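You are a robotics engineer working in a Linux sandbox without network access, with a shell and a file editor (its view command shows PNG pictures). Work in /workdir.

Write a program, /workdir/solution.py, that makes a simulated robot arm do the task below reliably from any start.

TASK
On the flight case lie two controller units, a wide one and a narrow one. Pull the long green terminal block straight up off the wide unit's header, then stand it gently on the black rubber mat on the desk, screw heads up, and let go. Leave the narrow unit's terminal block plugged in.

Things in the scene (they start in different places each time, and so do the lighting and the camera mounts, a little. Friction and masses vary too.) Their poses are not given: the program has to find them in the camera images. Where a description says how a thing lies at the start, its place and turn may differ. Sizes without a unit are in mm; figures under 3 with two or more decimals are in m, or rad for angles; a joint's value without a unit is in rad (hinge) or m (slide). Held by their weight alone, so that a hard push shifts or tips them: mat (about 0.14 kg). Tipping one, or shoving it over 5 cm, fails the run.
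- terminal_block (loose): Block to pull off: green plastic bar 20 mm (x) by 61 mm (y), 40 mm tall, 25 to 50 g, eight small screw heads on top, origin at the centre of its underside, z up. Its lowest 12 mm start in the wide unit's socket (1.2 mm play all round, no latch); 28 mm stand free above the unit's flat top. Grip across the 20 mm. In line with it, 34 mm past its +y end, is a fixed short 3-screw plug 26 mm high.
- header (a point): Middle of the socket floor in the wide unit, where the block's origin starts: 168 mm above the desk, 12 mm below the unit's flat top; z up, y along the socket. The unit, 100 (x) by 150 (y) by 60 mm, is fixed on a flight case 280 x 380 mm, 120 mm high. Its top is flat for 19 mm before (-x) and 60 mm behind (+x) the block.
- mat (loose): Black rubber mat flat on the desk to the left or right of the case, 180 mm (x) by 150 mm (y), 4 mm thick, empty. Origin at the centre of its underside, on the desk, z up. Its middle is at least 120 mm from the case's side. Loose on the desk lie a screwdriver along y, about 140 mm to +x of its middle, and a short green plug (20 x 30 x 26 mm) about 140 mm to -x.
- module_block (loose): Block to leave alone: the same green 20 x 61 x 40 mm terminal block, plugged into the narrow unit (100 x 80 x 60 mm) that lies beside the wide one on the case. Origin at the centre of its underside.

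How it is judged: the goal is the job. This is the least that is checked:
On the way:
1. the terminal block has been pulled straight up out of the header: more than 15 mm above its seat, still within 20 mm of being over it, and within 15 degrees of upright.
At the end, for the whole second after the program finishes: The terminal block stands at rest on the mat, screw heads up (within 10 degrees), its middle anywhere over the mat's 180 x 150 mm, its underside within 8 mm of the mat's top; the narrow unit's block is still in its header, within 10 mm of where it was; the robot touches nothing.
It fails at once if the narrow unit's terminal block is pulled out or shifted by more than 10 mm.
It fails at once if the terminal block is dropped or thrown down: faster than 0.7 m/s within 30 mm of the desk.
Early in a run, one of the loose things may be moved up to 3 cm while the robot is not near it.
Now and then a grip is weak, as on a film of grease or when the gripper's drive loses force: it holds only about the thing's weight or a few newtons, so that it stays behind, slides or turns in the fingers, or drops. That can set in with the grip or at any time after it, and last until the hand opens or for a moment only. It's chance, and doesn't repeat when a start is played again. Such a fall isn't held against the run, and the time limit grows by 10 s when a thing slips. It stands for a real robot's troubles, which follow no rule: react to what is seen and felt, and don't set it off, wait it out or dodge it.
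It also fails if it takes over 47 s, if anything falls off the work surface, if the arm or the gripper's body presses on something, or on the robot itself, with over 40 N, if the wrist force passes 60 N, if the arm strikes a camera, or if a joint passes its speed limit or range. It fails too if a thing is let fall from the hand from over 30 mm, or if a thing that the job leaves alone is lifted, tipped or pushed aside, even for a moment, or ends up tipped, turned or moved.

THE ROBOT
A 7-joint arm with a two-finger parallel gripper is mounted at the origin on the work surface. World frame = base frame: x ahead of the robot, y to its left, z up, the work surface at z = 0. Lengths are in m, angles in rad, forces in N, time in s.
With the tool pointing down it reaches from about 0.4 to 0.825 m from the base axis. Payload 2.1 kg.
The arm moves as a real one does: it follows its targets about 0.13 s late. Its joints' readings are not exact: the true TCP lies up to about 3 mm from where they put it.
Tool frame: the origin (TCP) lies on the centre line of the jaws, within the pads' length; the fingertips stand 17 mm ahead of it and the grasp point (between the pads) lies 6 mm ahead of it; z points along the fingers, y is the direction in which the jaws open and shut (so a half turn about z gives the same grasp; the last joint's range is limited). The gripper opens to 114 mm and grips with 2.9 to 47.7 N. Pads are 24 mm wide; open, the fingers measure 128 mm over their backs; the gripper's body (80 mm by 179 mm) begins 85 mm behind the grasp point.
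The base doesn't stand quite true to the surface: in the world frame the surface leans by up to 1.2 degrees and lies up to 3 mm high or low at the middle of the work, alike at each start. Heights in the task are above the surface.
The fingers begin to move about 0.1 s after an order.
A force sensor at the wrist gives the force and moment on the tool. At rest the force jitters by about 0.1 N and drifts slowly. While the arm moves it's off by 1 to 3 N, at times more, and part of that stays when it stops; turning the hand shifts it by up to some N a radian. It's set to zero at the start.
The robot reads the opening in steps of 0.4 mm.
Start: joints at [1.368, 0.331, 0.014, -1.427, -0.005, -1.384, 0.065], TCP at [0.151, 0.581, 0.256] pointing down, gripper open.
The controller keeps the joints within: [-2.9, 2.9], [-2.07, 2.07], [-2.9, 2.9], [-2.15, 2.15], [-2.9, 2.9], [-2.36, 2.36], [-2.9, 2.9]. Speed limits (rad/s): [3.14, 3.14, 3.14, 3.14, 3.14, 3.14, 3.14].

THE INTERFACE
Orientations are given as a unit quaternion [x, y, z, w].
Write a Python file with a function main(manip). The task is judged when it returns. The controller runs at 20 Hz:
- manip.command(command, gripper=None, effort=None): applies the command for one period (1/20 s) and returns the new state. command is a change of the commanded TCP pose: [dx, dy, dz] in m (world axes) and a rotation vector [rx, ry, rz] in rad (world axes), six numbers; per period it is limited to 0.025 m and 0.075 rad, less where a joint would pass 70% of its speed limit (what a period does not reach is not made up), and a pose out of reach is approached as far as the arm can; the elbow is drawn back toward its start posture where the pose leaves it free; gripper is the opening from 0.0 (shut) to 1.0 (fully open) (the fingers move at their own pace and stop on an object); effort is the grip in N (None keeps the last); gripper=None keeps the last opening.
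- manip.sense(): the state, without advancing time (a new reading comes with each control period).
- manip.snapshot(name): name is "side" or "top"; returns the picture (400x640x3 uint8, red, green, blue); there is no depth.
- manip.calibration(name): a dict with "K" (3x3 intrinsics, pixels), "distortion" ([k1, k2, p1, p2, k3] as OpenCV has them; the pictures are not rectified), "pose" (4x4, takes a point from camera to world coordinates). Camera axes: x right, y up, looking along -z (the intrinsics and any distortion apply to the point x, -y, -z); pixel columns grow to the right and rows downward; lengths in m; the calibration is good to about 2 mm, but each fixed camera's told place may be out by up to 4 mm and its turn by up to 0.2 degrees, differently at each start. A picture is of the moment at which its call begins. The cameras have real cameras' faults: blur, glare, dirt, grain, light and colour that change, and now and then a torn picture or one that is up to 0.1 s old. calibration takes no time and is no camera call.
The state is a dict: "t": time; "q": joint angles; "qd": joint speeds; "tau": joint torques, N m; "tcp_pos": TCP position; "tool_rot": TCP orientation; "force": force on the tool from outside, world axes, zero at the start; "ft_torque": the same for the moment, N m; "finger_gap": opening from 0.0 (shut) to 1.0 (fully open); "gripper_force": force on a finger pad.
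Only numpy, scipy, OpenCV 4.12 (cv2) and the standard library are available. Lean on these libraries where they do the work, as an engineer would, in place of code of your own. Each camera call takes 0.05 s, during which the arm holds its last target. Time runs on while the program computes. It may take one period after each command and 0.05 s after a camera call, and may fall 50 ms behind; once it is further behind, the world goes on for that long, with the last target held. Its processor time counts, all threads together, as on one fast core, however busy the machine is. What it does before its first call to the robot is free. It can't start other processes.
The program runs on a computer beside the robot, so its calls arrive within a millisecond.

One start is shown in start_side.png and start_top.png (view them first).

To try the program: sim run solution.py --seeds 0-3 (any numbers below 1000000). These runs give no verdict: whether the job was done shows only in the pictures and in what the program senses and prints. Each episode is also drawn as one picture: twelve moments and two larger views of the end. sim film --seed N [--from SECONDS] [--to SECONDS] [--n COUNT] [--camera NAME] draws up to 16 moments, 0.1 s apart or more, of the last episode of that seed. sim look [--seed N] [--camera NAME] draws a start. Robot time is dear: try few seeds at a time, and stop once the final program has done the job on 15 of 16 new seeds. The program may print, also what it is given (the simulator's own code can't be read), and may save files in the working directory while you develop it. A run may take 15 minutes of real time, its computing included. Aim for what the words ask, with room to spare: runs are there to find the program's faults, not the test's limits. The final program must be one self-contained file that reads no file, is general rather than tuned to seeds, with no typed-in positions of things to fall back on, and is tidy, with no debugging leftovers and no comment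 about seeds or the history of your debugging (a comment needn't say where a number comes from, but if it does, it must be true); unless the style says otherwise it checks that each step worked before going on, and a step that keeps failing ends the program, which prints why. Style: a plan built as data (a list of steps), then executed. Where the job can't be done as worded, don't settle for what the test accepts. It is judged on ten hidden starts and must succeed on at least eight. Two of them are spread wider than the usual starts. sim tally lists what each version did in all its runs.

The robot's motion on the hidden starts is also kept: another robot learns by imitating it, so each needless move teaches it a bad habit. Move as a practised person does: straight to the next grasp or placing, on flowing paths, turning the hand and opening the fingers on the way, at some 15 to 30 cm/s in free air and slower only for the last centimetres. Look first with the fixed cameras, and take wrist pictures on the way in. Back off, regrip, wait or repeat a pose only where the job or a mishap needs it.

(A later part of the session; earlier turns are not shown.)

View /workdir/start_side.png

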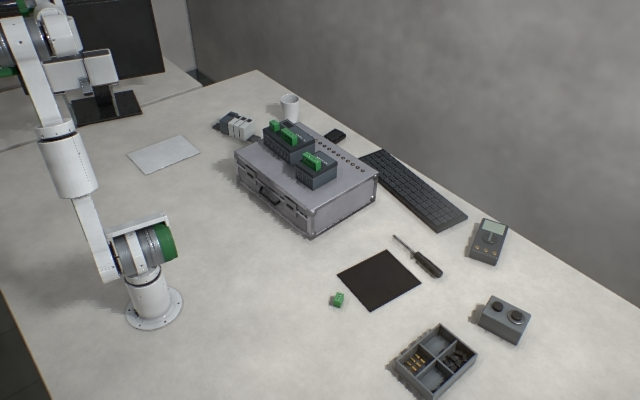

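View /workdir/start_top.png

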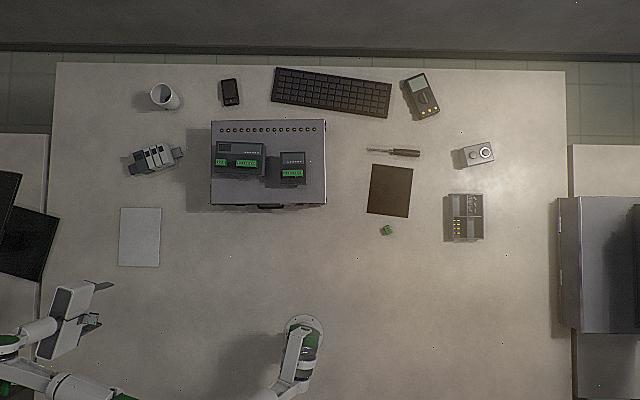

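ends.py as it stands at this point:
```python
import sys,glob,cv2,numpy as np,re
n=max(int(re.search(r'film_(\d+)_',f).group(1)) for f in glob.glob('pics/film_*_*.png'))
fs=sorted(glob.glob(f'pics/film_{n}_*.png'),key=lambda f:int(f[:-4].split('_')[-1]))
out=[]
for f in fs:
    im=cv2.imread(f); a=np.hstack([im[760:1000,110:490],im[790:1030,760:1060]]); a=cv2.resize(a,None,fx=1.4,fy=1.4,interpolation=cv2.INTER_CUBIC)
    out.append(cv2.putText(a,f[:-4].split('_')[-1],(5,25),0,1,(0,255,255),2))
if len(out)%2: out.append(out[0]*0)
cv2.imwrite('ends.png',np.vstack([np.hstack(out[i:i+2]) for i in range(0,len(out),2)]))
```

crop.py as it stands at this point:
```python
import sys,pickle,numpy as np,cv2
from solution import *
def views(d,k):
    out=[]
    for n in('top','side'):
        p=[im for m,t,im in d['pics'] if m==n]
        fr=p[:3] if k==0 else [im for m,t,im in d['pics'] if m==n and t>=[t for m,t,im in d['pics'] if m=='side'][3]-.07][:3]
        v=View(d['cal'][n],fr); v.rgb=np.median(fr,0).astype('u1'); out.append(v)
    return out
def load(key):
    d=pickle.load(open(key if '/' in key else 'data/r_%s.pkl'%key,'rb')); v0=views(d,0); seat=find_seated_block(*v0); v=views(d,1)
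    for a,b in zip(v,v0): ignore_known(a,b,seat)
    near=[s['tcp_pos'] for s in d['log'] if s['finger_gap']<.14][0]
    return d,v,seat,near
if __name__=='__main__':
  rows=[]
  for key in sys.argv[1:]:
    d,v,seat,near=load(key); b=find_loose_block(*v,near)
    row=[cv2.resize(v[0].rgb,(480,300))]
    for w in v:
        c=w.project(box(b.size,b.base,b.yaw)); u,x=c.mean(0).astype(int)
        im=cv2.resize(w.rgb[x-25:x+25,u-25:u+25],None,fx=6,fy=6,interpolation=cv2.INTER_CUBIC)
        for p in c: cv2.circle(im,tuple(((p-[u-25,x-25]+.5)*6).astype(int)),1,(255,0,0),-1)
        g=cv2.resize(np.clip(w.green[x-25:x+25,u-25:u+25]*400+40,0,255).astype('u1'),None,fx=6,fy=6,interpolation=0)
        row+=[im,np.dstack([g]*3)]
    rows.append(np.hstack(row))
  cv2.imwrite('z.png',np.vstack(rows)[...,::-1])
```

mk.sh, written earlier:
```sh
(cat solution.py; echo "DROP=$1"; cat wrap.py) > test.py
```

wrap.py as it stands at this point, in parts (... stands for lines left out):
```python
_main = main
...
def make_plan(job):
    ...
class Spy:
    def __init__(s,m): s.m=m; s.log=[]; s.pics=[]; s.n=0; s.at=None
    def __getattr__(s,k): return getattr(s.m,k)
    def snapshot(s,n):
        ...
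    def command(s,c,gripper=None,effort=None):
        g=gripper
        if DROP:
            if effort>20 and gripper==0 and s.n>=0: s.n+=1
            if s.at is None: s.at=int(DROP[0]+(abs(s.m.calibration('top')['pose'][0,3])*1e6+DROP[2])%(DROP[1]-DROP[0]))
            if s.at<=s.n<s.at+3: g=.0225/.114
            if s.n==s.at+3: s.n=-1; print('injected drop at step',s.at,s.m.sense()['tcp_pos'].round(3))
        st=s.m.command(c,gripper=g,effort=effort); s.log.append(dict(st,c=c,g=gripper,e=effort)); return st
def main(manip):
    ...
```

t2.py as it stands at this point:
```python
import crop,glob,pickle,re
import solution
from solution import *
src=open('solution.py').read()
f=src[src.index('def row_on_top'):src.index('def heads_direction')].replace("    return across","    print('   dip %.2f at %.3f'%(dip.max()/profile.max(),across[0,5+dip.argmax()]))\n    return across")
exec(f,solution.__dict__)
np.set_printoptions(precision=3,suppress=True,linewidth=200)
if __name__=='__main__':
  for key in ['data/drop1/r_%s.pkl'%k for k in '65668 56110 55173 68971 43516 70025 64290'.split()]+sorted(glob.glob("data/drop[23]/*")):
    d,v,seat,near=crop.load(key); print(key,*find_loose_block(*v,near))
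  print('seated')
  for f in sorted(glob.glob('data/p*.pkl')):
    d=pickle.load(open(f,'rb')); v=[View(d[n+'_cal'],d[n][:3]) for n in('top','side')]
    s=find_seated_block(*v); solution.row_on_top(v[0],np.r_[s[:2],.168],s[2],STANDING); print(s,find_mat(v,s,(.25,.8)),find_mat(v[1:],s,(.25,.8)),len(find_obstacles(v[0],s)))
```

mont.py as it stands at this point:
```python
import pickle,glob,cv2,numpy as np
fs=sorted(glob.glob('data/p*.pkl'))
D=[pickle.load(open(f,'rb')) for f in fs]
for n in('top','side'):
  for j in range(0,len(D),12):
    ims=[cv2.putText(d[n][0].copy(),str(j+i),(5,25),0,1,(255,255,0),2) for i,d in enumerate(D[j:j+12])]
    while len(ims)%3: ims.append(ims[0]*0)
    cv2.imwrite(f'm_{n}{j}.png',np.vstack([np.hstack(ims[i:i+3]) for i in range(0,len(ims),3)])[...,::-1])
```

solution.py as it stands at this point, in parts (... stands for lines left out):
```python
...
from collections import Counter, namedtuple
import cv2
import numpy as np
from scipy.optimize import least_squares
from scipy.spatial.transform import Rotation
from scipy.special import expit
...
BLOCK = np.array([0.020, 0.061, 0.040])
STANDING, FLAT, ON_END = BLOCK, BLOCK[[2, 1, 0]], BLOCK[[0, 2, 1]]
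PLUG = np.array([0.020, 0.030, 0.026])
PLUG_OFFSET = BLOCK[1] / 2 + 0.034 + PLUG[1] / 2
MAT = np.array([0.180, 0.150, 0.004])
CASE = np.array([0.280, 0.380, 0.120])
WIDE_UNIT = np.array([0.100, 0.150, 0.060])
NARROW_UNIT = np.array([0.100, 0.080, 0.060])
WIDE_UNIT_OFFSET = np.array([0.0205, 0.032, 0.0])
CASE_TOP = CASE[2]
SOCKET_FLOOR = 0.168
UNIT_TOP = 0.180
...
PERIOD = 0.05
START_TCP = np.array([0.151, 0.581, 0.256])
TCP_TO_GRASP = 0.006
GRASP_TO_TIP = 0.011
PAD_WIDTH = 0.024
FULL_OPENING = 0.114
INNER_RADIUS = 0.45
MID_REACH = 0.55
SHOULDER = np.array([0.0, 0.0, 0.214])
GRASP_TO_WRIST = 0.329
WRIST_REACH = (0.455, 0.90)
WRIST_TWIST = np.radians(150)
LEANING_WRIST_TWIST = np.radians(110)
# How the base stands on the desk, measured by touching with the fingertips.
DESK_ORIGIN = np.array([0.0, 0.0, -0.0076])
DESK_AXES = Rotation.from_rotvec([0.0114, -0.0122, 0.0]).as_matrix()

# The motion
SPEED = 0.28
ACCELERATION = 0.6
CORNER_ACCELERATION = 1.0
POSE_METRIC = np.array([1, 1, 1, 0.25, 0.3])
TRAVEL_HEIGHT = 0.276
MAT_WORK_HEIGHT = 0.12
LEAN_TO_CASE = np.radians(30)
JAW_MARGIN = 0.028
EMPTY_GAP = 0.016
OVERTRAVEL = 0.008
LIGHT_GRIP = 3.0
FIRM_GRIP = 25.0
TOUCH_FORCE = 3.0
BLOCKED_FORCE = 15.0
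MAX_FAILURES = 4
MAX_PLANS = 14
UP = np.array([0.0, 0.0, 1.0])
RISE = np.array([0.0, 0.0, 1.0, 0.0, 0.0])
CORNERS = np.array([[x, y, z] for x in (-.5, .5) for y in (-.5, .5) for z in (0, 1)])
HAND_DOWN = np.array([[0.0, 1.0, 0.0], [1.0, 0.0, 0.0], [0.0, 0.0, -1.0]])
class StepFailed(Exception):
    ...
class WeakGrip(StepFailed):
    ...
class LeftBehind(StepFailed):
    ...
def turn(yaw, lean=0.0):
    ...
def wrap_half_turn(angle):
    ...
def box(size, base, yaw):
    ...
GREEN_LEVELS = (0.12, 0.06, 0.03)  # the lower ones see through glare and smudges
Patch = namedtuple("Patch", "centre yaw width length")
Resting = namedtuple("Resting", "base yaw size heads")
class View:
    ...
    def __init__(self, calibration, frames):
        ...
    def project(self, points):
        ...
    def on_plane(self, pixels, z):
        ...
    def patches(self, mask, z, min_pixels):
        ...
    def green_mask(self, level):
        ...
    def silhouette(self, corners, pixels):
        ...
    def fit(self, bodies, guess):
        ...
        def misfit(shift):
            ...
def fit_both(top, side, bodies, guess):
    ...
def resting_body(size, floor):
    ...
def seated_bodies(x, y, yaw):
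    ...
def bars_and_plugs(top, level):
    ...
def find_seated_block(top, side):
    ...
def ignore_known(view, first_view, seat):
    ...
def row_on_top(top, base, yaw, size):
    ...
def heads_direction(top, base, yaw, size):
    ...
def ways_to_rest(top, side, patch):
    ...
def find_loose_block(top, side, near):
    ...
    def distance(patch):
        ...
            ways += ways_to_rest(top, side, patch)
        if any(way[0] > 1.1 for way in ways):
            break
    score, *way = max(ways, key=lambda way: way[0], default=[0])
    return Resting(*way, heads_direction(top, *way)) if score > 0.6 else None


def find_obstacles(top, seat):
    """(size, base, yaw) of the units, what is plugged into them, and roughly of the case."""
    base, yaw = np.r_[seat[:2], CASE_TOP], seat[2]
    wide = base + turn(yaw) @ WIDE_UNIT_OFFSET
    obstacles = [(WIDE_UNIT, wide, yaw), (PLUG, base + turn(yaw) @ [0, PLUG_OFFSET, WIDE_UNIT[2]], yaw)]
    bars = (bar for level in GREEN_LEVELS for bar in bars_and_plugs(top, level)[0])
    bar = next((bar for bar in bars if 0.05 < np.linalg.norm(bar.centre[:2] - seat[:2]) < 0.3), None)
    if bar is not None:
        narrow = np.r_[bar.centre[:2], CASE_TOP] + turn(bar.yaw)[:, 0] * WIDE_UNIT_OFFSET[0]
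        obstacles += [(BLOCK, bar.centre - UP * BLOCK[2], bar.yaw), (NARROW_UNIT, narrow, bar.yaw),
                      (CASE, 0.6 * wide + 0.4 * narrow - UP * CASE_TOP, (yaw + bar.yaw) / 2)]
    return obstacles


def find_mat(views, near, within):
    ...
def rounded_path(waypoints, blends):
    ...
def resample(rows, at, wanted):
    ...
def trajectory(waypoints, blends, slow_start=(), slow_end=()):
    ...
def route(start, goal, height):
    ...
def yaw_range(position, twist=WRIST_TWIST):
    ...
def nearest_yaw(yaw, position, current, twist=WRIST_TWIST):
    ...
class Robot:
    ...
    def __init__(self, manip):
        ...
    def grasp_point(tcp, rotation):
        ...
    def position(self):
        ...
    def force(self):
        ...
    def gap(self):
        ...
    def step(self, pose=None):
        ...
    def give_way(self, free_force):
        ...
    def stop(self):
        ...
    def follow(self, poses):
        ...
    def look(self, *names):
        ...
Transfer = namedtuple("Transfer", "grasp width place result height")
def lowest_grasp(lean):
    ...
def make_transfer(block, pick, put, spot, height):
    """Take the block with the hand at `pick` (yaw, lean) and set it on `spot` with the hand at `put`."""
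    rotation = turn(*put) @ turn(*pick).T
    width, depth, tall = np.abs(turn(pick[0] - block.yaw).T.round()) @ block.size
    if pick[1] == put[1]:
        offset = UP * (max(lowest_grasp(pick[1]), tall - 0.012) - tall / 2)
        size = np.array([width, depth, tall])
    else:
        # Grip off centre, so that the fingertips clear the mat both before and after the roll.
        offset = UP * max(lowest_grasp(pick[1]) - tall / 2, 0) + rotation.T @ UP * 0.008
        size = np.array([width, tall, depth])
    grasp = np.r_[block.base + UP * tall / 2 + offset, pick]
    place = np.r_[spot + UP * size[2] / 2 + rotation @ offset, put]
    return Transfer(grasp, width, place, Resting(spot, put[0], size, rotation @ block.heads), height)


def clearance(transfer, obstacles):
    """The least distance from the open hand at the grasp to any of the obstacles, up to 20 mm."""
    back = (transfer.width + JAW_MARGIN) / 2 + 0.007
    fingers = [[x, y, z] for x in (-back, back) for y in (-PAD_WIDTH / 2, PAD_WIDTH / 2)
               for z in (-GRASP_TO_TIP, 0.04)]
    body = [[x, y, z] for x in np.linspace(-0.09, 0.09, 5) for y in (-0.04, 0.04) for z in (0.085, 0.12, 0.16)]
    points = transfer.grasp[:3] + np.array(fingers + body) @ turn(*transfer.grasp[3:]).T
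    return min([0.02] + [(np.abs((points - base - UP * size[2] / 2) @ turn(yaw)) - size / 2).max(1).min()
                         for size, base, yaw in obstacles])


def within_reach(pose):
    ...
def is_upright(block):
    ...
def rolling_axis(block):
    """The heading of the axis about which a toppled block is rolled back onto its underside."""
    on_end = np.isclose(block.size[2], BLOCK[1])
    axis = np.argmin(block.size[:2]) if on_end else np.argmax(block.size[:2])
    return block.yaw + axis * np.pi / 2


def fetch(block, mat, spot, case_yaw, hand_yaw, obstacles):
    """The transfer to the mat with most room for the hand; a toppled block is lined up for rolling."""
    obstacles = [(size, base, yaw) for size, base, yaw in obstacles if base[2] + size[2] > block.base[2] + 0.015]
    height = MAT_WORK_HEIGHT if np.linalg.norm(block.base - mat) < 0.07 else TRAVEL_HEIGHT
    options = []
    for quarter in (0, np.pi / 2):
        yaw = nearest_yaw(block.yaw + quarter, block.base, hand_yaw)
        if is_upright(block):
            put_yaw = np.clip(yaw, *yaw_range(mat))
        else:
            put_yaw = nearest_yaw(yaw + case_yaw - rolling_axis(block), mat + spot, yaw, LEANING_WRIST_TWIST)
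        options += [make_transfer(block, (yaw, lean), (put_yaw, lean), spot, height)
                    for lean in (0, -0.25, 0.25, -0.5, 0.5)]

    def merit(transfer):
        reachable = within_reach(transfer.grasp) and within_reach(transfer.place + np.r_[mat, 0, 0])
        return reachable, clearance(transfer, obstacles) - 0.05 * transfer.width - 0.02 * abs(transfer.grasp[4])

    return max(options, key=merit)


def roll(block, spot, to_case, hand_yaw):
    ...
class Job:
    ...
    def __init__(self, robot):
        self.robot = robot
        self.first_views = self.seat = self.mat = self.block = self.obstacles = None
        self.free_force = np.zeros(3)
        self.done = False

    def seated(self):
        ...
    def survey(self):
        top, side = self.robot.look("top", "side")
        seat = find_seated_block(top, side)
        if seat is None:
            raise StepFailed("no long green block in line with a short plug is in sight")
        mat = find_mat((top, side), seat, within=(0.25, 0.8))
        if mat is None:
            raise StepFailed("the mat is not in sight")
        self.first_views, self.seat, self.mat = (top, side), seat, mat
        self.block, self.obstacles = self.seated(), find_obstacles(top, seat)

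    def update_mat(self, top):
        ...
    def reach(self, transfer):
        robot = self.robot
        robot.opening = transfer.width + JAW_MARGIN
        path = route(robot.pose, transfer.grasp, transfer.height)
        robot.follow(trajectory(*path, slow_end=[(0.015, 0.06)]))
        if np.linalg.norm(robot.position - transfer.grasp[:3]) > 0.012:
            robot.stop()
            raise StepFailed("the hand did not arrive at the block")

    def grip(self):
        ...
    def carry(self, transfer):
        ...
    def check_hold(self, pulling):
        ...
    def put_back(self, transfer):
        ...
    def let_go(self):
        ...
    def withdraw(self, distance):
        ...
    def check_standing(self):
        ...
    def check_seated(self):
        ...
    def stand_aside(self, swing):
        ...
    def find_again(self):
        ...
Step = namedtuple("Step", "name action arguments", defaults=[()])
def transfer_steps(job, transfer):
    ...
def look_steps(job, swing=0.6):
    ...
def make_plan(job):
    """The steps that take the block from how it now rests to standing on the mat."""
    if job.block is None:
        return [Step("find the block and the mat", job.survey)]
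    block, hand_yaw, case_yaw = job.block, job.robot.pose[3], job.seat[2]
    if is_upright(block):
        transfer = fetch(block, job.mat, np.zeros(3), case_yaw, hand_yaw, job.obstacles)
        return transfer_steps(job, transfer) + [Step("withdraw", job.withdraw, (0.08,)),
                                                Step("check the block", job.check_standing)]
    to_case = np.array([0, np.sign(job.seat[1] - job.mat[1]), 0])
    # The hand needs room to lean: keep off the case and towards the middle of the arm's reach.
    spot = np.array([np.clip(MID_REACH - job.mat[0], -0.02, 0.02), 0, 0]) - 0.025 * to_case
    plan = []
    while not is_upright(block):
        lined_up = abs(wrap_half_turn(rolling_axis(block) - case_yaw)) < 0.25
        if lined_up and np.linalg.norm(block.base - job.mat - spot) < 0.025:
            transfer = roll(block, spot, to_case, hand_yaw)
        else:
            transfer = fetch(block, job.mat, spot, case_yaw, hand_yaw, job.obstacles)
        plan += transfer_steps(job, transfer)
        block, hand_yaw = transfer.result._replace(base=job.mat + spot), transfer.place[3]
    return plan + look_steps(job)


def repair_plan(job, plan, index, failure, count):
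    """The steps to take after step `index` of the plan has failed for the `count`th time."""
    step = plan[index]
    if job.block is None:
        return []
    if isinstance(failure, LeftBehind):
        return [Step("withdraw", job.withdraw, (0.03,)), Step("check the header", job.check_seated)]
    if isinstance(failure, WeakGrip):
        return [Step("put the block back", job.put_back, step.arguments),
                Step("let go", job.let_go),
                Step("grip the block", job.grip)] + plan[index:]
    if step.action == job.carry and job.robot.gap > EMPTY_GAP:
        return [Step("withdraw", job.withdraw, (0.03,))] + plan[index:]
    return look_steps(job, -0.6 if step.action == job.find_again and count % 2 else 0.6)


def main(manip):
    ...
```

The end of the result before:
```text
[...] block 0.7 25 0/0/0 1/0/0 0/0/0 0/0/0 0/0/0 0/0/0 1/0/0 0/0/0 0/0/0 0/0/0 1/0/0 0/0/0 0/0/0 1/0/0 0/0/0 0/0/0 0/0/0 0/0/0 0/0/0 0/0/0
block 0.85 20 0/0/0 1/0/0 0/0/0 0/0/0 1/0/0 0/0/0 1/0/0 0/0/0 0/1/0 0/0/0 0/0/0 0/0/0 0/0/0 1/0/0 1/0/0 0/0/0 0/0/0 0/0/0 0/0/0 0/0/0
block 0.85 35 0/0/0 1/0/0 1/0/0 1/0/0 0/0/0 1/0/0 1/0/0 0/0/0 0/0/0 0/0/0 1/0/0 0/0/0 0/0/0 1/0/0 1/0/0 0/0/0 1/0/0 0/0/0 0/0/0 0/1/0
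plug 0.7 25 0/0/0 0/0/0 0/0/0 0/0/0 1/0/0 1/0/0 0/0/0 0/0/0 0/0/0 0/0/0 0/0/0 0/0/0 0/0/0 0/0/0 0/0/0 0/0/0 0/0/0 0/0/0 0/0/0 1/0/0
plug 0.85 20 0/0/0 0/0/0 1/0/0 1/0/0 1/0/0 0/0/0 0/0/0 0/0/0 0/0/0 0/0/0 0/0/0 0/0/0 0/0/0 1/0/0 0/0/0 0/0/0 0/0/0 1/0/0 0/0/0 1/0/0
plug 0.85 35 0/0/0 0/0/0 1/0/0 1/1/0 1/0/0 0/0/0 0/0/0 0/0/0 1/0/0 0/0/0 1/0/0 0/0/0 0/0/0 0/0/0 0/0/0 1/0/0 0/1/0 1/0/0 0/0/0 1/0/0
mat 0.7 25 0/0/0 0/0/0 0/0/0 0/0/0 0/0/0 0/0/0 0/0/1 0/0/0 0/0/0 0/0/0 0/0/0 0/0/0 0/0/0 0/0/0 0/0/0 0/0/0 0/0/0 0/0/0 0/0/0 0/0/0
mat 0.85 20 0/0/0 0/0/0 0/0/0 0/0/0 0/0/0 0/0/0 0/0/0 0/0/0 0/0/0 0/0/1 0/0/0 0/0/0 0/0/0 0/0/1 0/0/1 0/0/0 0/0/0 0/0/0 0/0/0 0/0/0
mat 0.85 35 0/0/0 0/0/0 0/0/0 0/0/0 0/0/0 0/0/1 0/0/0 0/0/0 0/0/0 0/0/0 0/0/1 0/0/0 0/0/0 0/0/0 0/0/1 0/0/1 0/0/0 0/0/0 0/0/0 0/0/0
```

```bash
cd /workdir; sh mk.sh "(10,50,0)"; sim run test.py --seeds 0,8,9,10 | grep -v -e printed -e drawn; python3 ends.py; cp ends.png ends1.png; sed -i 's/        st=s.m.command(c,gripper=g,effort=effort);/        st=s.m.command(c,gripper=g,effort=effort)\n        if DROP and DROP[0]<10 and s.at is not None and (s.n==-1 or s.n>=s.at) and len(s.log)<140 and st["finger_gap"]>.15 and effort>20: st=dict(st,gripper_force=25.)\n       /' wrap.py; grep -n "s.log.append" wrap.py;  sh mk.sh "(4,9,0)"; sim run test.py --seeds 11-14 | grep -v -e printed -e drawn; python3 ends.py; python3 -c "
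import cv2,numpy as np;cv2.imwrite('ends.png',np.vstack([cv2.imread('ends1.png'),cv2.imread('ends.png')]))"
```

View /workdir/ends.png

```text
seed 0: ran (26.9 s, 0.85 s of it while the program computed)
  peaks (forces smoothed over 0.04 s; joint_speed as a share of its limit): {'wrist_N': 37.08, 'joint_speed': 0.44}
    injected drop at step 32 [ 0.498 -0.078  0.259]
    Step 'carry the block and set it down' failed: the block slipped out of the fingers.
      t 7.7 block [0.635 0.031 0.004] -1.3126333864716635 [0.04  0.061 0.02 ] [-0.255  0.967  0.   ] mat [ 0.511 -0.128  0.004]
          [ 0.635  0.031  0.022 -1.313 -0.5  ] 0.04 [ 0.02  -0.025  0.018 -1.797 -0.5  ]
          [ 0.533 -0.145  0.023 -3.368  0.524] 0.061 [ 0.018 -0.033  0.028 -3.368 -1.047]
    Step 'reach for the block' failed: the hand ran into something.
      t 12.9 block [0.635 0.031 0.004] -1.313948147500907 [0.04  0.061 0.02 ] [-0.254  0.967  0.   ] mat [ 0.511 -0.128  0.004]
          [ 0.635  0.031  0.022 -1.314 -0.5  ] 0.04 [ 0.02  -0.025  0.018 -1.797 -0.5  ]
          [ 0.533 -0.145  0.023 -3.368  0.524] 0.061 [ 0.018 -0.033  0.028 -3.368 -1.047]
    Step 'reach for the block' failed: the hand ran into something.
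      t 18.0 block [0.635 0.031 0.004] -1.31004019461321 [0.04  0.061 0.02 ] [-0.258  0.966  0.   ] mat [ 0.511 -0.128  0.004]
          [ 0.635  0.031  0.022 -1.31  -0.5  ] 0.04 [ 0.02  -0.025  0.018 -1.797 -0.5  ]
          [ 0.533 -0.145  0.023 -3.368  0.524] 0.061 [ 0.018 -0.033  0.028 -3.368 -1.047]
    Step 'reach for the block' failed: the hand ran into something.
      t 23.2 block [0.635 0.031 0.004] -1.3107639221288754 [0.04  0.061 0.02 ] [-0.257  0.966  0.   ] mat [ 0.511 -0.128  0.004]
          [ 0.635  0.031  0.022 -1.311 -0.5  ] 0.04 [ 0.02  -0.025  0.018 -1.797 -0.5  ]
          [ 0.533 -0.145  0.023 -3.368  0.524] 0.061 [ 0.018 -0.033  0.028 -3.368 -1.047]
    Step 'reach for the block' failed: the hand ran into something.
    Giving up: this step keeps failing.
    key 65668 t 25.6 maxF [25.1  3.9 40.7] minGF 0.0 |q|max [1.37 0.84 0.36 1.8  0.1  1.93 1.58] light steps 5
seed 8: ran (16.62 s, 0.22 s of it while the program computed)
  peaks (forces smoothed over 0.04 s; joint_speed as a share of its limit): {'wrist_N': 6.09, 'joint_speed': 0.24}
    Step 'carry the block and set it down' failed: the grip gave way.
    injected drop at step 20 [0.572 0.104 0.262]
    Step 'carry the block and set it down' failed: the block slipped out of the fingers.
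    The terminal block stands on the mat.
    key 45975 t 15.2 maxF [4.7 5.6 6.5] minGF 0.0 |q|max [1.37 0.62 0.26 1.64 0.09 1.43 2.06] light steps 16
seed 9: ran (47.39 s, 1.19 s of it while the program computed)
  peaks (forces smoothed over 0.04 s; joint_speed as a share of its limit): {'wrist_N': 7.41, 'joint_speed': 0.36}
    injected drop at step 43 [0.557 0.072 0.19 ]
    Step 'carry the block and set it down' failed: the block slipped out of the fingers.
      t 10.0 block [0.646 0.292 0.004] -0.7427003995017468 [0.04  0.061 0.02 ] [-0.737  0.676  0.   ] mat [0.558 0.082 0.004]
          [ 0.646  0.292  0.018 -0.743  0.   ] 0.04 [-0.008  0.025  0.014 -1.526  0.   ]
          [ 0.55   0.115  0.023  0.045 -1.047] 0.061 [-0.008  0.016  0.028  0.045  0.524]
      t 27.7 block [0.548 0.11  0.004] -1.4528691168402594 [0.02  0.061 0.04 ] [-0. -0. -1.] mat [0.558 0.082 0.004]
          [0.549 0.102 0.024 0.118 0.524] 0.061 [-0.008  0.025  0.018  0.118 -1.047]
          [0.551 0.099 0.023 0.118 0.524] 0.061 [-0.009  0.033  0.028  0.118 -1.047]
    The terminal block stands on the mat.
    key 57312 t 46.1 maxF [3.6 3.2 9.4] minGF 0.0 |q|max [1.37 0.88 0.46 1.81 0.77 1.67 2.12] light steps 30
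seed 10: ran (27.32 s, 0.42 s of it while the program computed)
  peaks (forces smoothed over 0.04 s; joint_speed as a share of its limit): {'wrist_N': 8.73, 'joint_speed': 0.35}
    injected drop at step 38 [ 0.512 -0.087  0.282]
    Step 'carry the block and set it down' failed: the block slipped out of the fingers.
      t 7.8 block [ 0.377 -0.095  0.004] -0.34482759638554916 [0.04  0.061 0.02 ] [ 0.941 -0.338 -0.   ] mat [ 0.508 -0.246  0.004]
          [ 0.377 -0.095  0.021 -1.916 -0.25 ] 0.061 [ 0.02  -0.025  0.017 -3.3   -0.25 ]
          [ 0.526 -0.279  0.023 -3.3   -1.047] 0.061 [ 0.021 -0.016  0.028 -3.3    0.524]
    The terminal block stands on the mat.
    key 64098 t 26.0 maxF [3.9 4.  9.4] minGF 0.0 |q|max [1.37 0.96 0.31 2.01 0.63 1.67 2.02] light steps 18
4 run
27:        s.log.append(dict(st,c=c,g=gripper,e=effort)); return st
seed 11: ran (12.42 s, 0.07 s of it while the program computed)
  peaks (forces smoothed over 0.04 s; joint_speed as a share of its limit): {'wrist_N': 11.56, 'joint_speed': 0.21}
    injected drop at step 8 [0.523 0.35  0.219]
    Step 'carry the block and set it down' failed: the block slipped out of the fingers.
    The terminal block stands on the mat.
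    key 63671 t 11.1 maxF [ 3.9  4.  11.8] minGF 0.0 |q|max [1.37 0.44 0.21 1.83 0.1  1.47 1.72] light steps 10
seed 12: ran (11.97 s, 0.07 s of it while the program computed)
  peaks (forces smoothed over 0.04 s; joint_speed as a share of its limit): {'wrist_N': 6.2, 'joint_speed': 0.24}
    injected drop at step 5 [ 0.487 -0.258  0.201]
    The terminal block stands on the mat.
    key 49012 t 10.7 maxF [4.4 2.7 6.3] minGF 23.1 |q|max [1.37 0.53 0.48 1.76 0.15 1.39 2.04] light steps 5
seed 13: ran (12.12 s, 0.07 s of it while the program computed)
  peaks (forces smoothed over 0.04 s; joint_speed as a share of its limit): {'wrist_N': 6.74, 'joint_speed': 0.25}
    injected drop at step 6 [ 0.382 -0.364  0.203]
    The terminal block stands on the mat.
    key 59078 t 10.8 maxF [ 3.7  3.2 12.2] minGF 24.9 |q|max [1.37 0.4  0.59 1.87 0.17 1.38 2.29] light steps 16
seed 14: ran (14.62 s, 0.07 s of it while the program computed)
  peaks (forces smoothed over 0.04 s; joint_speed as a share of its limit): {'wrist_N': 8.53, 'joint_speed': 0.25}
    injected drop at step 7 [ 0.531 -0.316  0.207]
    Step 'carry the block and set it down' failed: the block slipped out of the fingers.
    The terminal block stands on the mat.
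    key 57608 t 13.3 maxF [4.3 2.7 9.5] minGF 0.0 |q|max [1.37 0.5  0.45 1.76 0.16 1.45 2.27] light steps 12
4 run
```

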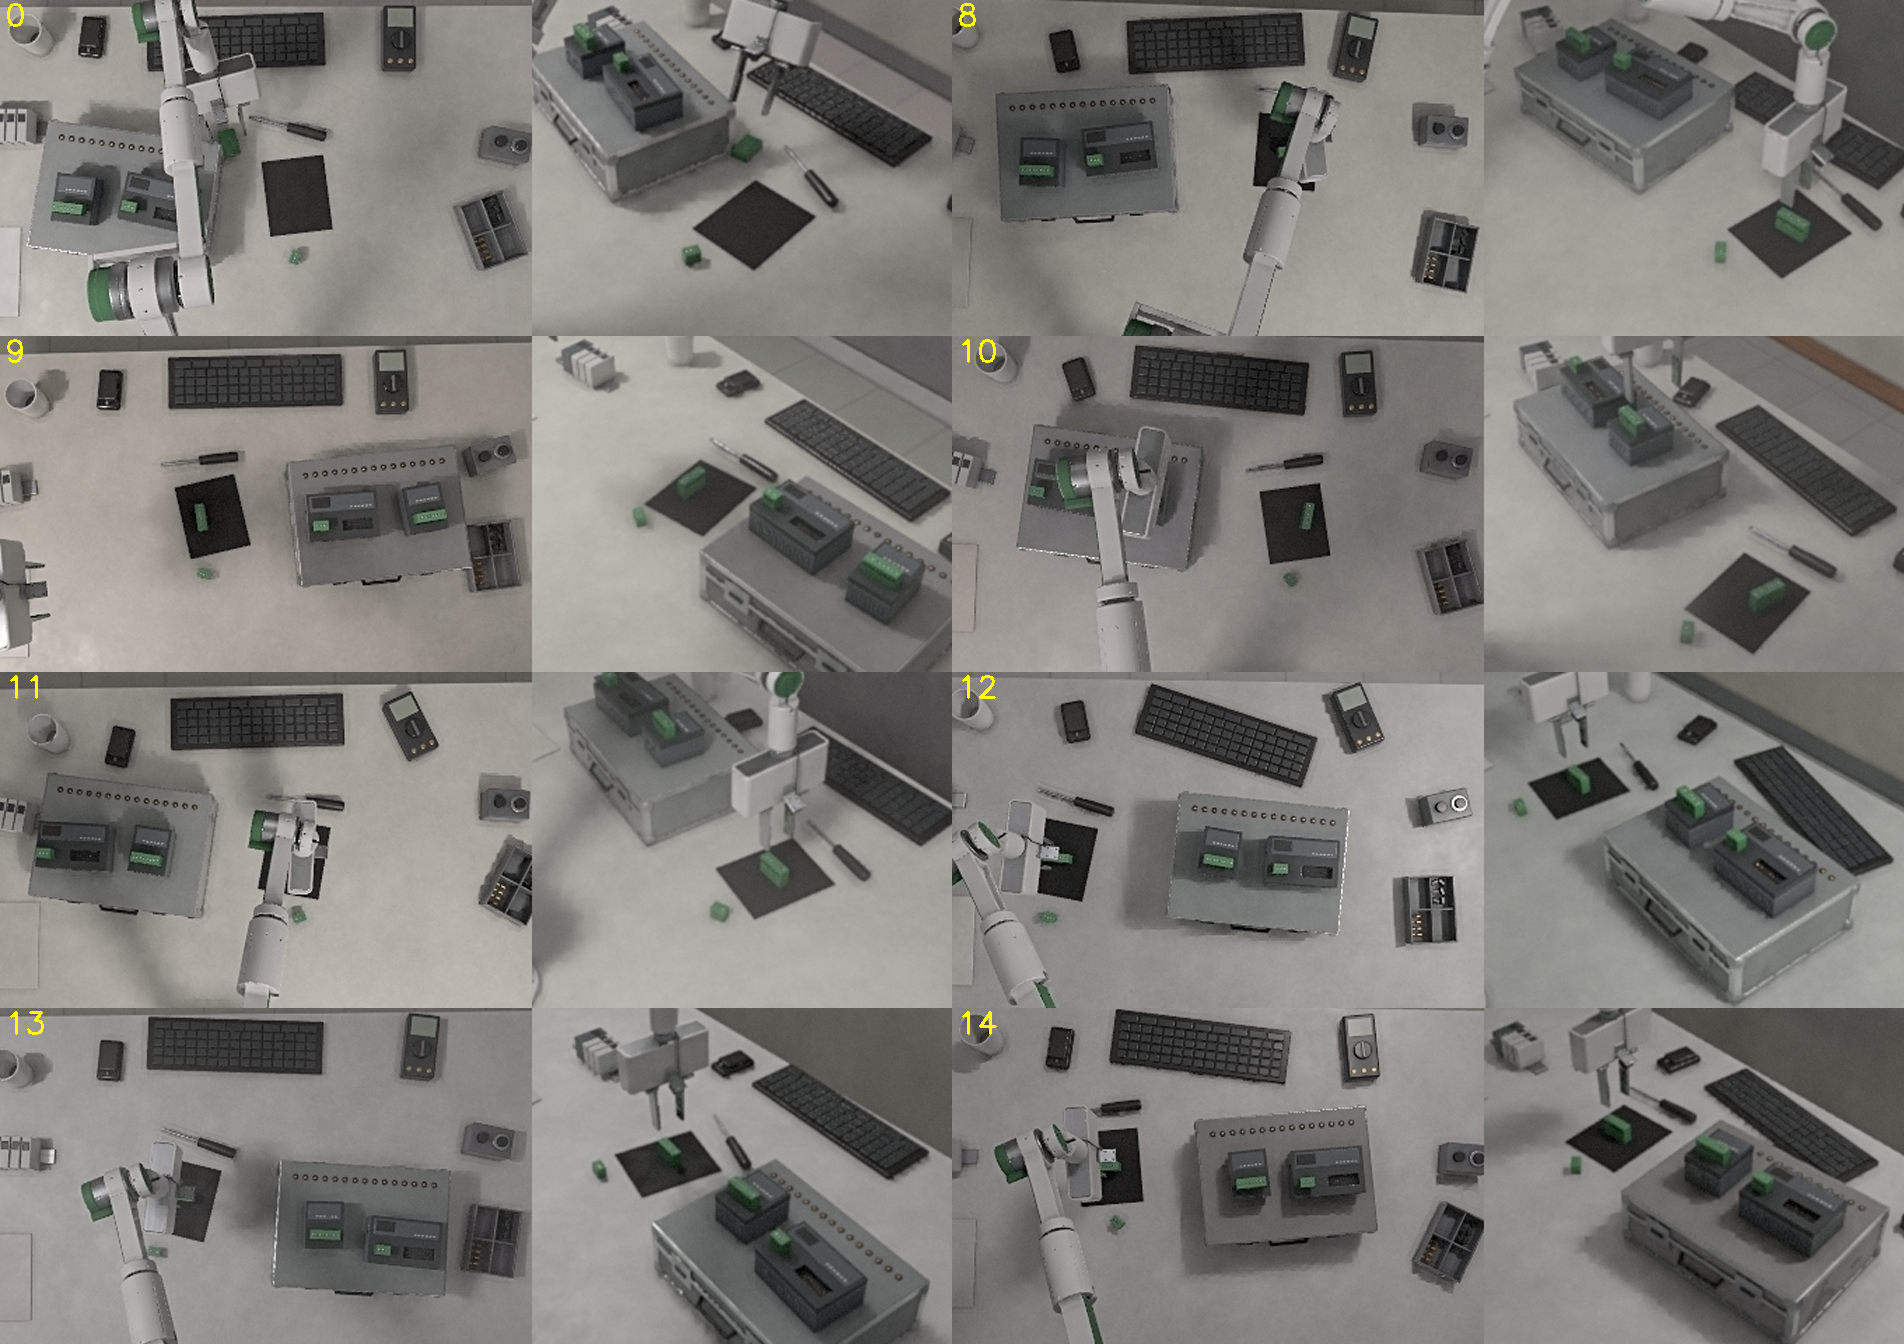

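```bash
cd /workdir; mkdir -p data/drop4; cp data/r_65668.pkl data/drop4; python3 - <<'E'
h=open('solution.py').read()
def rep(a,b):
    global h
    assert a in h,a
    h=h.replace(a,b,1)
rep('''    """The least distance from the open hand at the grasp to any of the obstacles, up to 20 mm."""''',
'''    """The least distance, up to 20 mm, from the open hand to an obstacle on its way down to the grasp."""''')
rep('''    return min([0.02] + [(np.abs((points - base - UP * size[2] / 2) @ turn(yaw)) - size / 2).max(1).min()
                         for size, base, yaw in obstacles])
''','''    points = np.vstack([points + UP * height for height in np.arange(0, 0.16, 0.02)])
    return min([0.02] + [(np.abs((points - base - UP * size[2] / 2) @ turn(yaw)) - size / 2).max(1).min()
                         for size, base, yaw in obstacles if base[2] + size[2] > transfer.grasp[2] - GRASP_TO_TIP])
''')
rep('''    obstacles = [(size, base, yaw) for size, base, yaw in obstacles if base[2] + size[2] > block.base[2] + 0.015]
''','')
rep("def fetch(block, mat, spot, case_yaw, hand_yaw, obstacles):\n","def fetch(job, block, spot, hand_yaw):\n")
rep('''lined up for rolling."""
''','''lined up for rolling."""
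    mat, case_yaw = job.mat, job.seat[2]
''')
rep('''        return reachable, clearance(transfer, obstacles) - 0.05 * transfer.width - 0.02 * abs(transfer.grasp[4])
''','''        untried = all(np.linalg.norm(wrap_half_turn(transfer.grasp[3:] - failed[3:])) > 0.1
                      for failed in job.failed_grasps)
        awkwardness = 0.05 * transfer.width + 0.02 * abs(transfer.grasp[4])
        return reachable, untried, clearance(transfer, job.obstacles) - awkwardness
''')
rep("        self.free_force = np.zeros(3)\n","        self.failed_grasps = []\n        self.free_force = np.zeros(3)\n")
rep('''        robot.follow(trajectory(*path, slow_end=[(0.015, 0.06)]))
''','''        cramped = clearance(transfer, self.obstacles) < 0.015
        robot.follow(trajectory(*path, slow_end=[(0.13 if cramped else 0.015, 0.06)]))
''')
rep('''        transfer = fetch(block, job.mat, np.zeros(3), case_yaw, hand_yaw, job.obstacles)
''','''        spot = np.array([np.clip(INNER_RADIUS - np.linalg.norm(job.mat), 0, 0.03), 0, 0])
        transfer = fetch(job, block, spot, hand_yaw)
''')
rep("fetch(block, job.mat, spot, case_yaw, hand_yaw, job.obstacles)","fetch(job, block, spot, hand_yaw)")
rep('''    if step.action == job.carry and job.robot.gap > EMPTY_GAP:
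        return [Step("withdraw", job.withdraw, (0.03,))] + plan[index:]
''','''    if step.action in (job.carry, job.let_go) and job.robot.gap > EMPTY_GAP:
        return plan[index:]
    if step.action == job.reach:
        job.failed_grasps.append(step.arguments[0].grasp)
''')
rep("within=(0.25, 0.8)","within=(0.3, 0.8)")
rep("np.radians(150)","np.radians(155)")
rep('''    """Take the block with the hand at `pick` (yaw, lean) and set it on `spot` with the hand at `put`."""''','''    """Take the block with the hand at `pick` (yaw, lean) and set it on `spot` with the hand at `put`.

    The two leans are either the same or a quarter turn apart.
    """''')
open('solution.py','w').write(h)
E
cat > t4.py <<'E'
import crop,glob,pickle,types
from solution import *
np.set_printoptions(precision=3,suppress=True,linewidth=200)
for key in ['data/drop1/r_%s.pkl'%k for k in '65668 56110 55173 68971 43516 70025 64290'.split()]+sorted(glob.glob('data/drop[234]/*')):
    d,v,seat,near=crop.load(key); v0=crop.views(d,0); j=Job(types.SimpleNamespace(pose=np.r_[.4,.3,.27,0,0])); j.seat=seat; j.mat=find_mat(v0,seat,(.3,.8)); j.obstacles=find_obstacles(v0[0],seat); j.block=find_loose_block(*v,near)
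    t=make_plan(j)[0].arguments[0]; print(key,t.grasp,t.width,'%.3f'%clearance(t,j.obstacles),j.obstacles[-1][1:])
for f in sorted(glob.glob('data/p*.pkl')):
    d=pickle.load(open(f,'rb')); v=[View(d[n+'_cal'],d[n][:3]) for n in('top','side')]
    j=Job(types.SimpleNamespace(pose=np.r_[.15,.58,.25,-.25,0],look=lambda *a:v)); j.survey(); t=make_plan(j)[0].arguments[0]; print(t.grasp,t.width,t.place,clearance(t,j.obstacles))
E
python3 t4.py
```

```text
data/drop1/r_65668.pkl [ 0.585 -0.014  0.032  0.425  0.25 ] 0.02 0.017 (array([0.489, 0.24 , 0.   ]), np.float64(-0.17961947129982286))
data/drop1/r_56110.pkl [0.412 0.119 0.021 0.41  0.25 ] 0.04 0.008 (array([ 0.539, -0.138,  0.   ]), np.float64(0.192890906209208))
data/drop1/r_55173.pkl [ 0.461 -0.018  0.208 -1.635  0.   ] 0.061 0.015 (array([ 0.431, -0.136,  0.   ]), np.float64(0.0234649992418784))
data/drop1/r_68971.pkl [ 0.683  0.125  0.022 -0.932 -0.5  ] 0.061 0.004 (array([0.482, 0.135, 0.   ]), np.float64(-0.10784561113292115))
data/drop1/r_43516.pkl [ 0.434 -0.353  0.194 -0.369  0.   ] 0.04 0.020 (array([ 0.433, -0.248,  0.   ]), np.float64(-0.044721751431192544))
data/drop1/r_70025.pkl [0.561 0.316 0.194 0.187 0.   ] 0.04 0.020 (array([0.546, 0.296, 0.   ]), np.float64(0.005179817128913085))
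data/drop1/r_64290.pkl [ 0.42  -0.263  0.169 -0.293  0.   ] 0.02 0.007 (array([ 0.429, -0.301,  0.   ]), np.float64(-0.13536857104901845))
data/drop2/r_38236.pkl [ 0.542  0.111  0.208 -1.693  0.   ] 0.061 0.007 (array([0.544, 0.239, 0.   ]), np.float64(-0.1490314622680594))
data/drop2/r_55173.pkl [ 0.446 -0.019  0.194 -1.475  0.   ] 0.061 0.008 (array([ 0.431, -0.136,  0.   ]), np.float64(0.0234649992418784))
data/drop2/r_56110.pkl [ 0.417  0.071  0.021 -0.794 -0.25 ] 0.061 -0.013 (array([ 0.539, -0.138,  0.   ]), np.float64(0.192890906209208))
data/drop2/r_65668.pkl [ 0.595 -0.015  0.032  0.338  0.25 ] 0.02 0.020 (array([0.489, 0.24 , 0.   ]), np.float64(-0.17961947129982286))
data/drop3/r_43516.pkl [ 0.423 -0.353  0.194 -0.017  0.   ] 0.04 0.020 (array([ 0.433, -0.248,  0.   ]), np.float64(-0.044721751431192544))
data/drop3/r_56110.pkl [ 0.417  0.071  0.021 -0.794 -0.25 ] 0.061 -0.013 (array([ 0.539, -0.138,  0.   ]), np.float64(0.192890906209208))
data/drop3/r_64290.pkl [ 0.452 -0.274  0.134  0.009  0.   ] 0.061 0.003 (array([ 0.429, -0.301,  0.   ]), np.float64(-0.13536857104901845))
data/drop3/r_65668.pkl [0.589 0.017 0.032 0.936 0.25 ] 0.061 0.004 (array([0.489, 0.24 , 0.   ]), np.float64(-0.17961947129982286))
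data/drop3/r_68971.pkl [0.589 0.142 0.134 1.308 0.   ] 0.061 0.020 (array([0.482, 0.135, 0.   ]), np.float64(-0.10784561113292115))
data/drop3/r_70025.pkl [ 0.524  0.329  0.208 -0.048  0.   ] 0.02 0.020 (array([0.546, 0.296, 0.   ]), np.float64(0.005179817128913085))
data/drop4/r_65668.pkl [ 0.635  0.031  0.022 -1.313 -0.5  ] 0.04 0.008 (array([0.489, 0.24 , 0.   ]), np.float64(-0.17961947129982286))
[ 0.458  0.144  0.196 -0.227  0.   ] 0.02 [ 0.     0.     0.028 -0.227  0.   ] 0.02
[ 0.539  0.245  0.196 -0.155  0.   ] 0.02 [ 0.     0.     0.028 -0.155  0.   ] 0.02
[ 0.528  0.355  0.196 -0.06   0.   ] 0.02 [ 0.     0.     0.028 -0.06   0.   ] 0.02
[ 0.385 -0.363  0.196 -0.115  0.   ] 0.02 [ 0.     0.     0.028 -0.115  0.   ] 0.02
[ 0.489 -0.257  0.196 -0.074  0.   ] 0.02 [ 0.     0.     0.028 -0.074  0.   ] 0.02
[ 0.533 -0.315  0.196  0.101  0.   ] 0.02 [0.    0.    0.028 0.101 0.   ] 0.02
[ 0.611  0.171  0.196 -0.163  0.   ] 0.02 [ 0.     0.     0.028 -0.163  0.   ] 0.02
[ 0.551  0.002  0.196 -0.086  0.   ] 0.02 [ 0.     0.     0.028 -0.086  0.   ] 0.02
[ 0.427 -0.315  0.196  0.031  0.   ] 0.02 [0.    0.    0.028 0.031 0.   ] 0.02
[ 0.533 -0.038  0.196 -0.203  0.   ] 0.02 [ 0.     0.     0.028 -0.203  0.   ] 0.02
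[ 0.596 -0.158  0.196 -0.197  0.   ] 0.02 [ 0.     0.     0.028 -0.197  0.   ] 0.02
[ 0.513 -0.107  0.196  0.171  0.   ] 0.02 [0.    0.    0.028 0.171 0.   ] 0.02
[ 0.404 -0.233  0.196 -0.053  0.   ] 0.02 [ 0.     0.     0.028 -0.053  0.   ] 0.02
[ 0.525  0.282  0.196 -0.15   0.   ] 0.02 [ 0.     0.     0.028 -0.15   0.   ] 0.02
[ 0.468  0.175  0.196 -0.098  0.   ] 0.02 [ 0.     0.     0.028 -0.098  0.   ] 0.02
[ 0.409 -0.347  0.196 -0.068  0.   ] 0.02 [ 0.     0.     0.028 -0.068  0.   ] 0.02
[ 0.527  0.331  0.196 -0.013  0.   ] 0.02 [ 0.     0.     0.028 -0.013  0.   ] 0.02
[ 0.408 -0.398  0.196 -0.128  0.   ] 0.02 [ 0.     0.     0.028 -0.128  0.   ] 0.02
[0.572 0.116 0.196 0.145 0.   ] 0.02 [0.    0.    0.028 0.145 0.   ] 0.02
[ 0.511 -0.241  0.196  0.054  0.   ] 0.02 [0.    0.    0.028 0.054 0.   ] 0.02
```

```bash
cd /workdir; python3 - <<'E'
h=open('solution.py').read()
def rep(a,b):
    global h
    assert a in h,a
    h=h.replace(a,b,1)
rep('''def find_obstacles(top, seat):
    """(size, base, yaw) of the units, what is plugged into them, and roughly of the case."""''','''def find_case(top, base, yaw):
    """The base and yaw, near the given ones, at which the case's lid best follows the picture's edges."""
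    grey = cv2.GaussianBlur(top.grey, (0, 0), 0.8)
    pitch, slack = 0.003, 13
    x, y = (np.arange(-n, n + 1) * pitch for n in (CASE[:2] / 2 / pitch).round() + slack)
    grid = np.stack(np.meshgrid(x, y, [CASE_TOP], indexing="ij"), axis=-1)[:, :, 0]
    found = []
    for angle in yaw + np.arange(-0.1, 0.11, 0.025):
        pixels = top.project(base + grid[::4, ::4] @ turn(angle).T).astype(np.float32)
        lid = cv2.remap(grey, pixels, None, cv2.INTER_LINEAR)
    return base, yaw


def find_obstacles(top, seat):
    """(size, base, yaw) of the units, of what is plugged into them, and of the case."""''')
a=h.index("def find_case"); b=h.index("def find_obstacles")
h=h[:a]+'''def find_case(top, base, yaw):
    """The base and yaw, near the given ones, at which the case's lid best follows the picture's edges."""
    pitch, slack = 0.003, 14
    half = (CASE[:2] / 2 / pitch).round().astype(int)
    rows, columns = 2 * (half + slack) + 1
    frame = np.float32([[0, 0], [columns - 1, 0], [0, rows - 1], [columns - 1, rows - 1]])
    corners = np.c_[(frame[:, ::-1] - half - slack) * pitch, np.full(4, CASE_TOP)]
    ends, sides = np.zeros((2, *(2 * half + 1)), np.float32)
    ends[[0, -1]], sides[:, [0, -1]] = 1, 1
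    found = []
    for angle in yaw + np.linspace(-0.12, 0.12, 13):
        warp = cv2.getPerspectiveTransform(top.project(base + corners @ turn(angle).T).astype(np.float32), frame)
        lid = cv2.GaussianBlur(cv2.warpPerspective(top.grey, warp, (columns, rows)), (0, 0), 0.8)
        match = sum(cv2.matchTemplate(np.sqrt(np.abs(slope)), outline, cv2.TM_CCORR)
                    for slope, outline in zip(np.gradient(lid), (ends, sides)))
        shift = (np.array(np.unravel_index(match.argmax(), match.shape)) - slack) * pitch
        found.append((match.max(), base + turn(angle) @ np.r_[shift, 0], angle))
    return max(found, key=lambda candidate: candidate[0])[1:]


'''+h[b:]
rep('''        obstacles += [(BLOCK, bar.centre - UP * BLOCK[2], bar.yaw), (NARROW_UNIT, narrow, bar.yaw),
                      (CASE, 0.6 * wide + 0.4 * narrow - UP * CASE_TOP, (yaw + bar.yaw) / 2)]
''','''        case = find_case(top, 0.6 * wide + 0.4 * narrow - UP * CASE_TOP, (yaw + bar.yaw) / 2)
        obstacles += [(BLOCK, bar.centre - UP * BLOCK[2], bar.yaw), (NARROW_UNIT, narrow, bar.yaw), (CASE, *case)]
''')
open('solution.py','w').write(h)
E
cat > t5.py <<'E'
import glob,pickle,time
from solution import *
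out=[]
for f in sorted(glob.glob('data/p*.pkl')):
    d=pickle.load(open(f,'rb')); v=[View(d[n+'_cal'],d[n][:3]) for n in('top','side')]
    s=find_seated_block(*v); t=time.time(); ob=find_obstacles(v[0],s); t=time.time()-t
    im=cv2.resize(d['top'][0],None,fx=2.5,fy=2.5)
    for o in ob: cv2.polylines(im,[((v[0].project(box(*o)[[1,3,7,5]])+.5)*2.5).astype('i4')],True,(255,0,0),1)
    u,w=(v[0].project(ob[-1][1]+UP*.12)[0]*2.5).astype(int); out.append(im[w-150:w+150,u-190:u+190])
print(t)
cv2.imwrite('z.png',np.vstack([np.hstack(out[i:i+5]) for i in range(0,20,5)])[...,::-1])
E
python3 t5.py; python3 t4.py | head -18
```

View /workdir/z.png

```text
0.026892662048339844
data/drop1/r_65668.pkl [ 0.585 -0.014  0.032  0.425  0.25 ] 0.02 0.020 (array([0.506, 0.256, 0.   ]), np.float64(-0.13961947129982286))
data/drop1/r_56110.pkl [0.412 0.119 0.021 0.41  0.25 ] 0.04 0.018 (array([ 0.559, -0.15 ,  0.   ]), np.float64(0.13289090620920802))
data/drop1/r_55173.pkl [ 0.461 -0.018  0.208 -1.635  0.   ] 0.061 0.015 (array([ 0.431, -0.121,  0.   ]), np.float64(0.0234649992418784))
data/drop1/r_68971.pkl [ 0.683  0.125  0.022 -0.932 -0.5  ] 0.061 0.010 (array([0.471, 0.119, 0.   ]), np.float64(-0.14784561113292116))
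data/drop1/r_43516.pkl [ 0.434 -0.353  0.194 -0.369  0.   ] 0.04 0.020 (array([ 0.445, -0.24 ,  0.   ]), np.float64(-0.06472175143119253))
data/drop1/r_70025.pkl [0.561 0.316 0.194 0.187 0.   ] 0.04 0.020 (array([0.57 , 0.277, 0.   ]), np.float64(-0.03482018287108691))
data/drop1/r_64290.pkl [ 0.42  -0.263  0.169 -0.293  0.   ] 0.02 0.007 (array([ 0.436, -0.281,  0.   ]), np.float64(-0.07536857104901845))
data/drop2/r_38236.pkl [ 0.542  0.111  0.208 -1.693  0.   ] 0.061 0.007 (array([0.548, 0.217, 0.   ]), np.float64(-0.1090314622680594))
data/drop2/r_55173.pkl [ 0.446 -0.019  0.194 -1.475  0.   ] 0.061 0.008 (array([ 0.431, -0.121,  0.   ]), np.float64(0.0234649992418784))
data/drop2/r_56110.pkl [ 0.417  0.071  0.021 -0.794 -0.25 ] 0.061 -0.007 (array([ 0.559, -0.15 ,  0.   ]), np.float64(0.13289090620920802))
data/drop2/r_65668.pkl [ 0.595 -0.015  0.032  0.338  0.25 ] 0.02 0.020 (array([0.506, 0.256, 0.   ]), np.float64(-0.13961947129982286))
data/drop3/r_43516.pkl [ 0.423 -0.353  0.194 -0.017  0.   ] 0.04 0.020 (array([ 0.445, -0.24 ,  0.   ]), np.float64(-0.06472175143119253))
data/drop3/r_56110.pkl [ 0.417  0.071  0.021 -0.794 -0.25 ] 0.061 -0.007 (array([ 0.559, -0.15 ,  0.   ]), np.float64(0.13289090620920802))
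data/drop3/r_64290.pkl [ 0.452 -0.274  0.134  0.009  0.   ] 0.061 0.003 (array([ 0.436, -0.281,  0.   ]), np.float64(-0.07536857104901845))
data/drop3/r_65668.pkl [ 0.589  0.017  0.032 -0.635  0.25 ] 0.02 0.004 (array([0.506, 0.256, 0.   ]), np.float64(-0.13961947129982286))
data/drop3/r_68971.pkl [0.589 0.142 0.134 1.308 0.   ] 0.061 0.020 (array([0.471, 0.119, 0.   ]), np.float64(-0.14784561113292116))
data/drop3/r_70025.pkl [ 0.524  0.329  0.208 -0.048  0.   ] 0.02 0.020 (array([0.57 , 0.277, 0.   ]), np.float64(-0.03482018287108691))
data/drop4/r_65668.pkl [0.635 0.031 0.022 0.258 0.5  ] 0.061 0.020 (array([0.506, 0.256, 0.   ]), np.float64(-0.13961947129982286))
```

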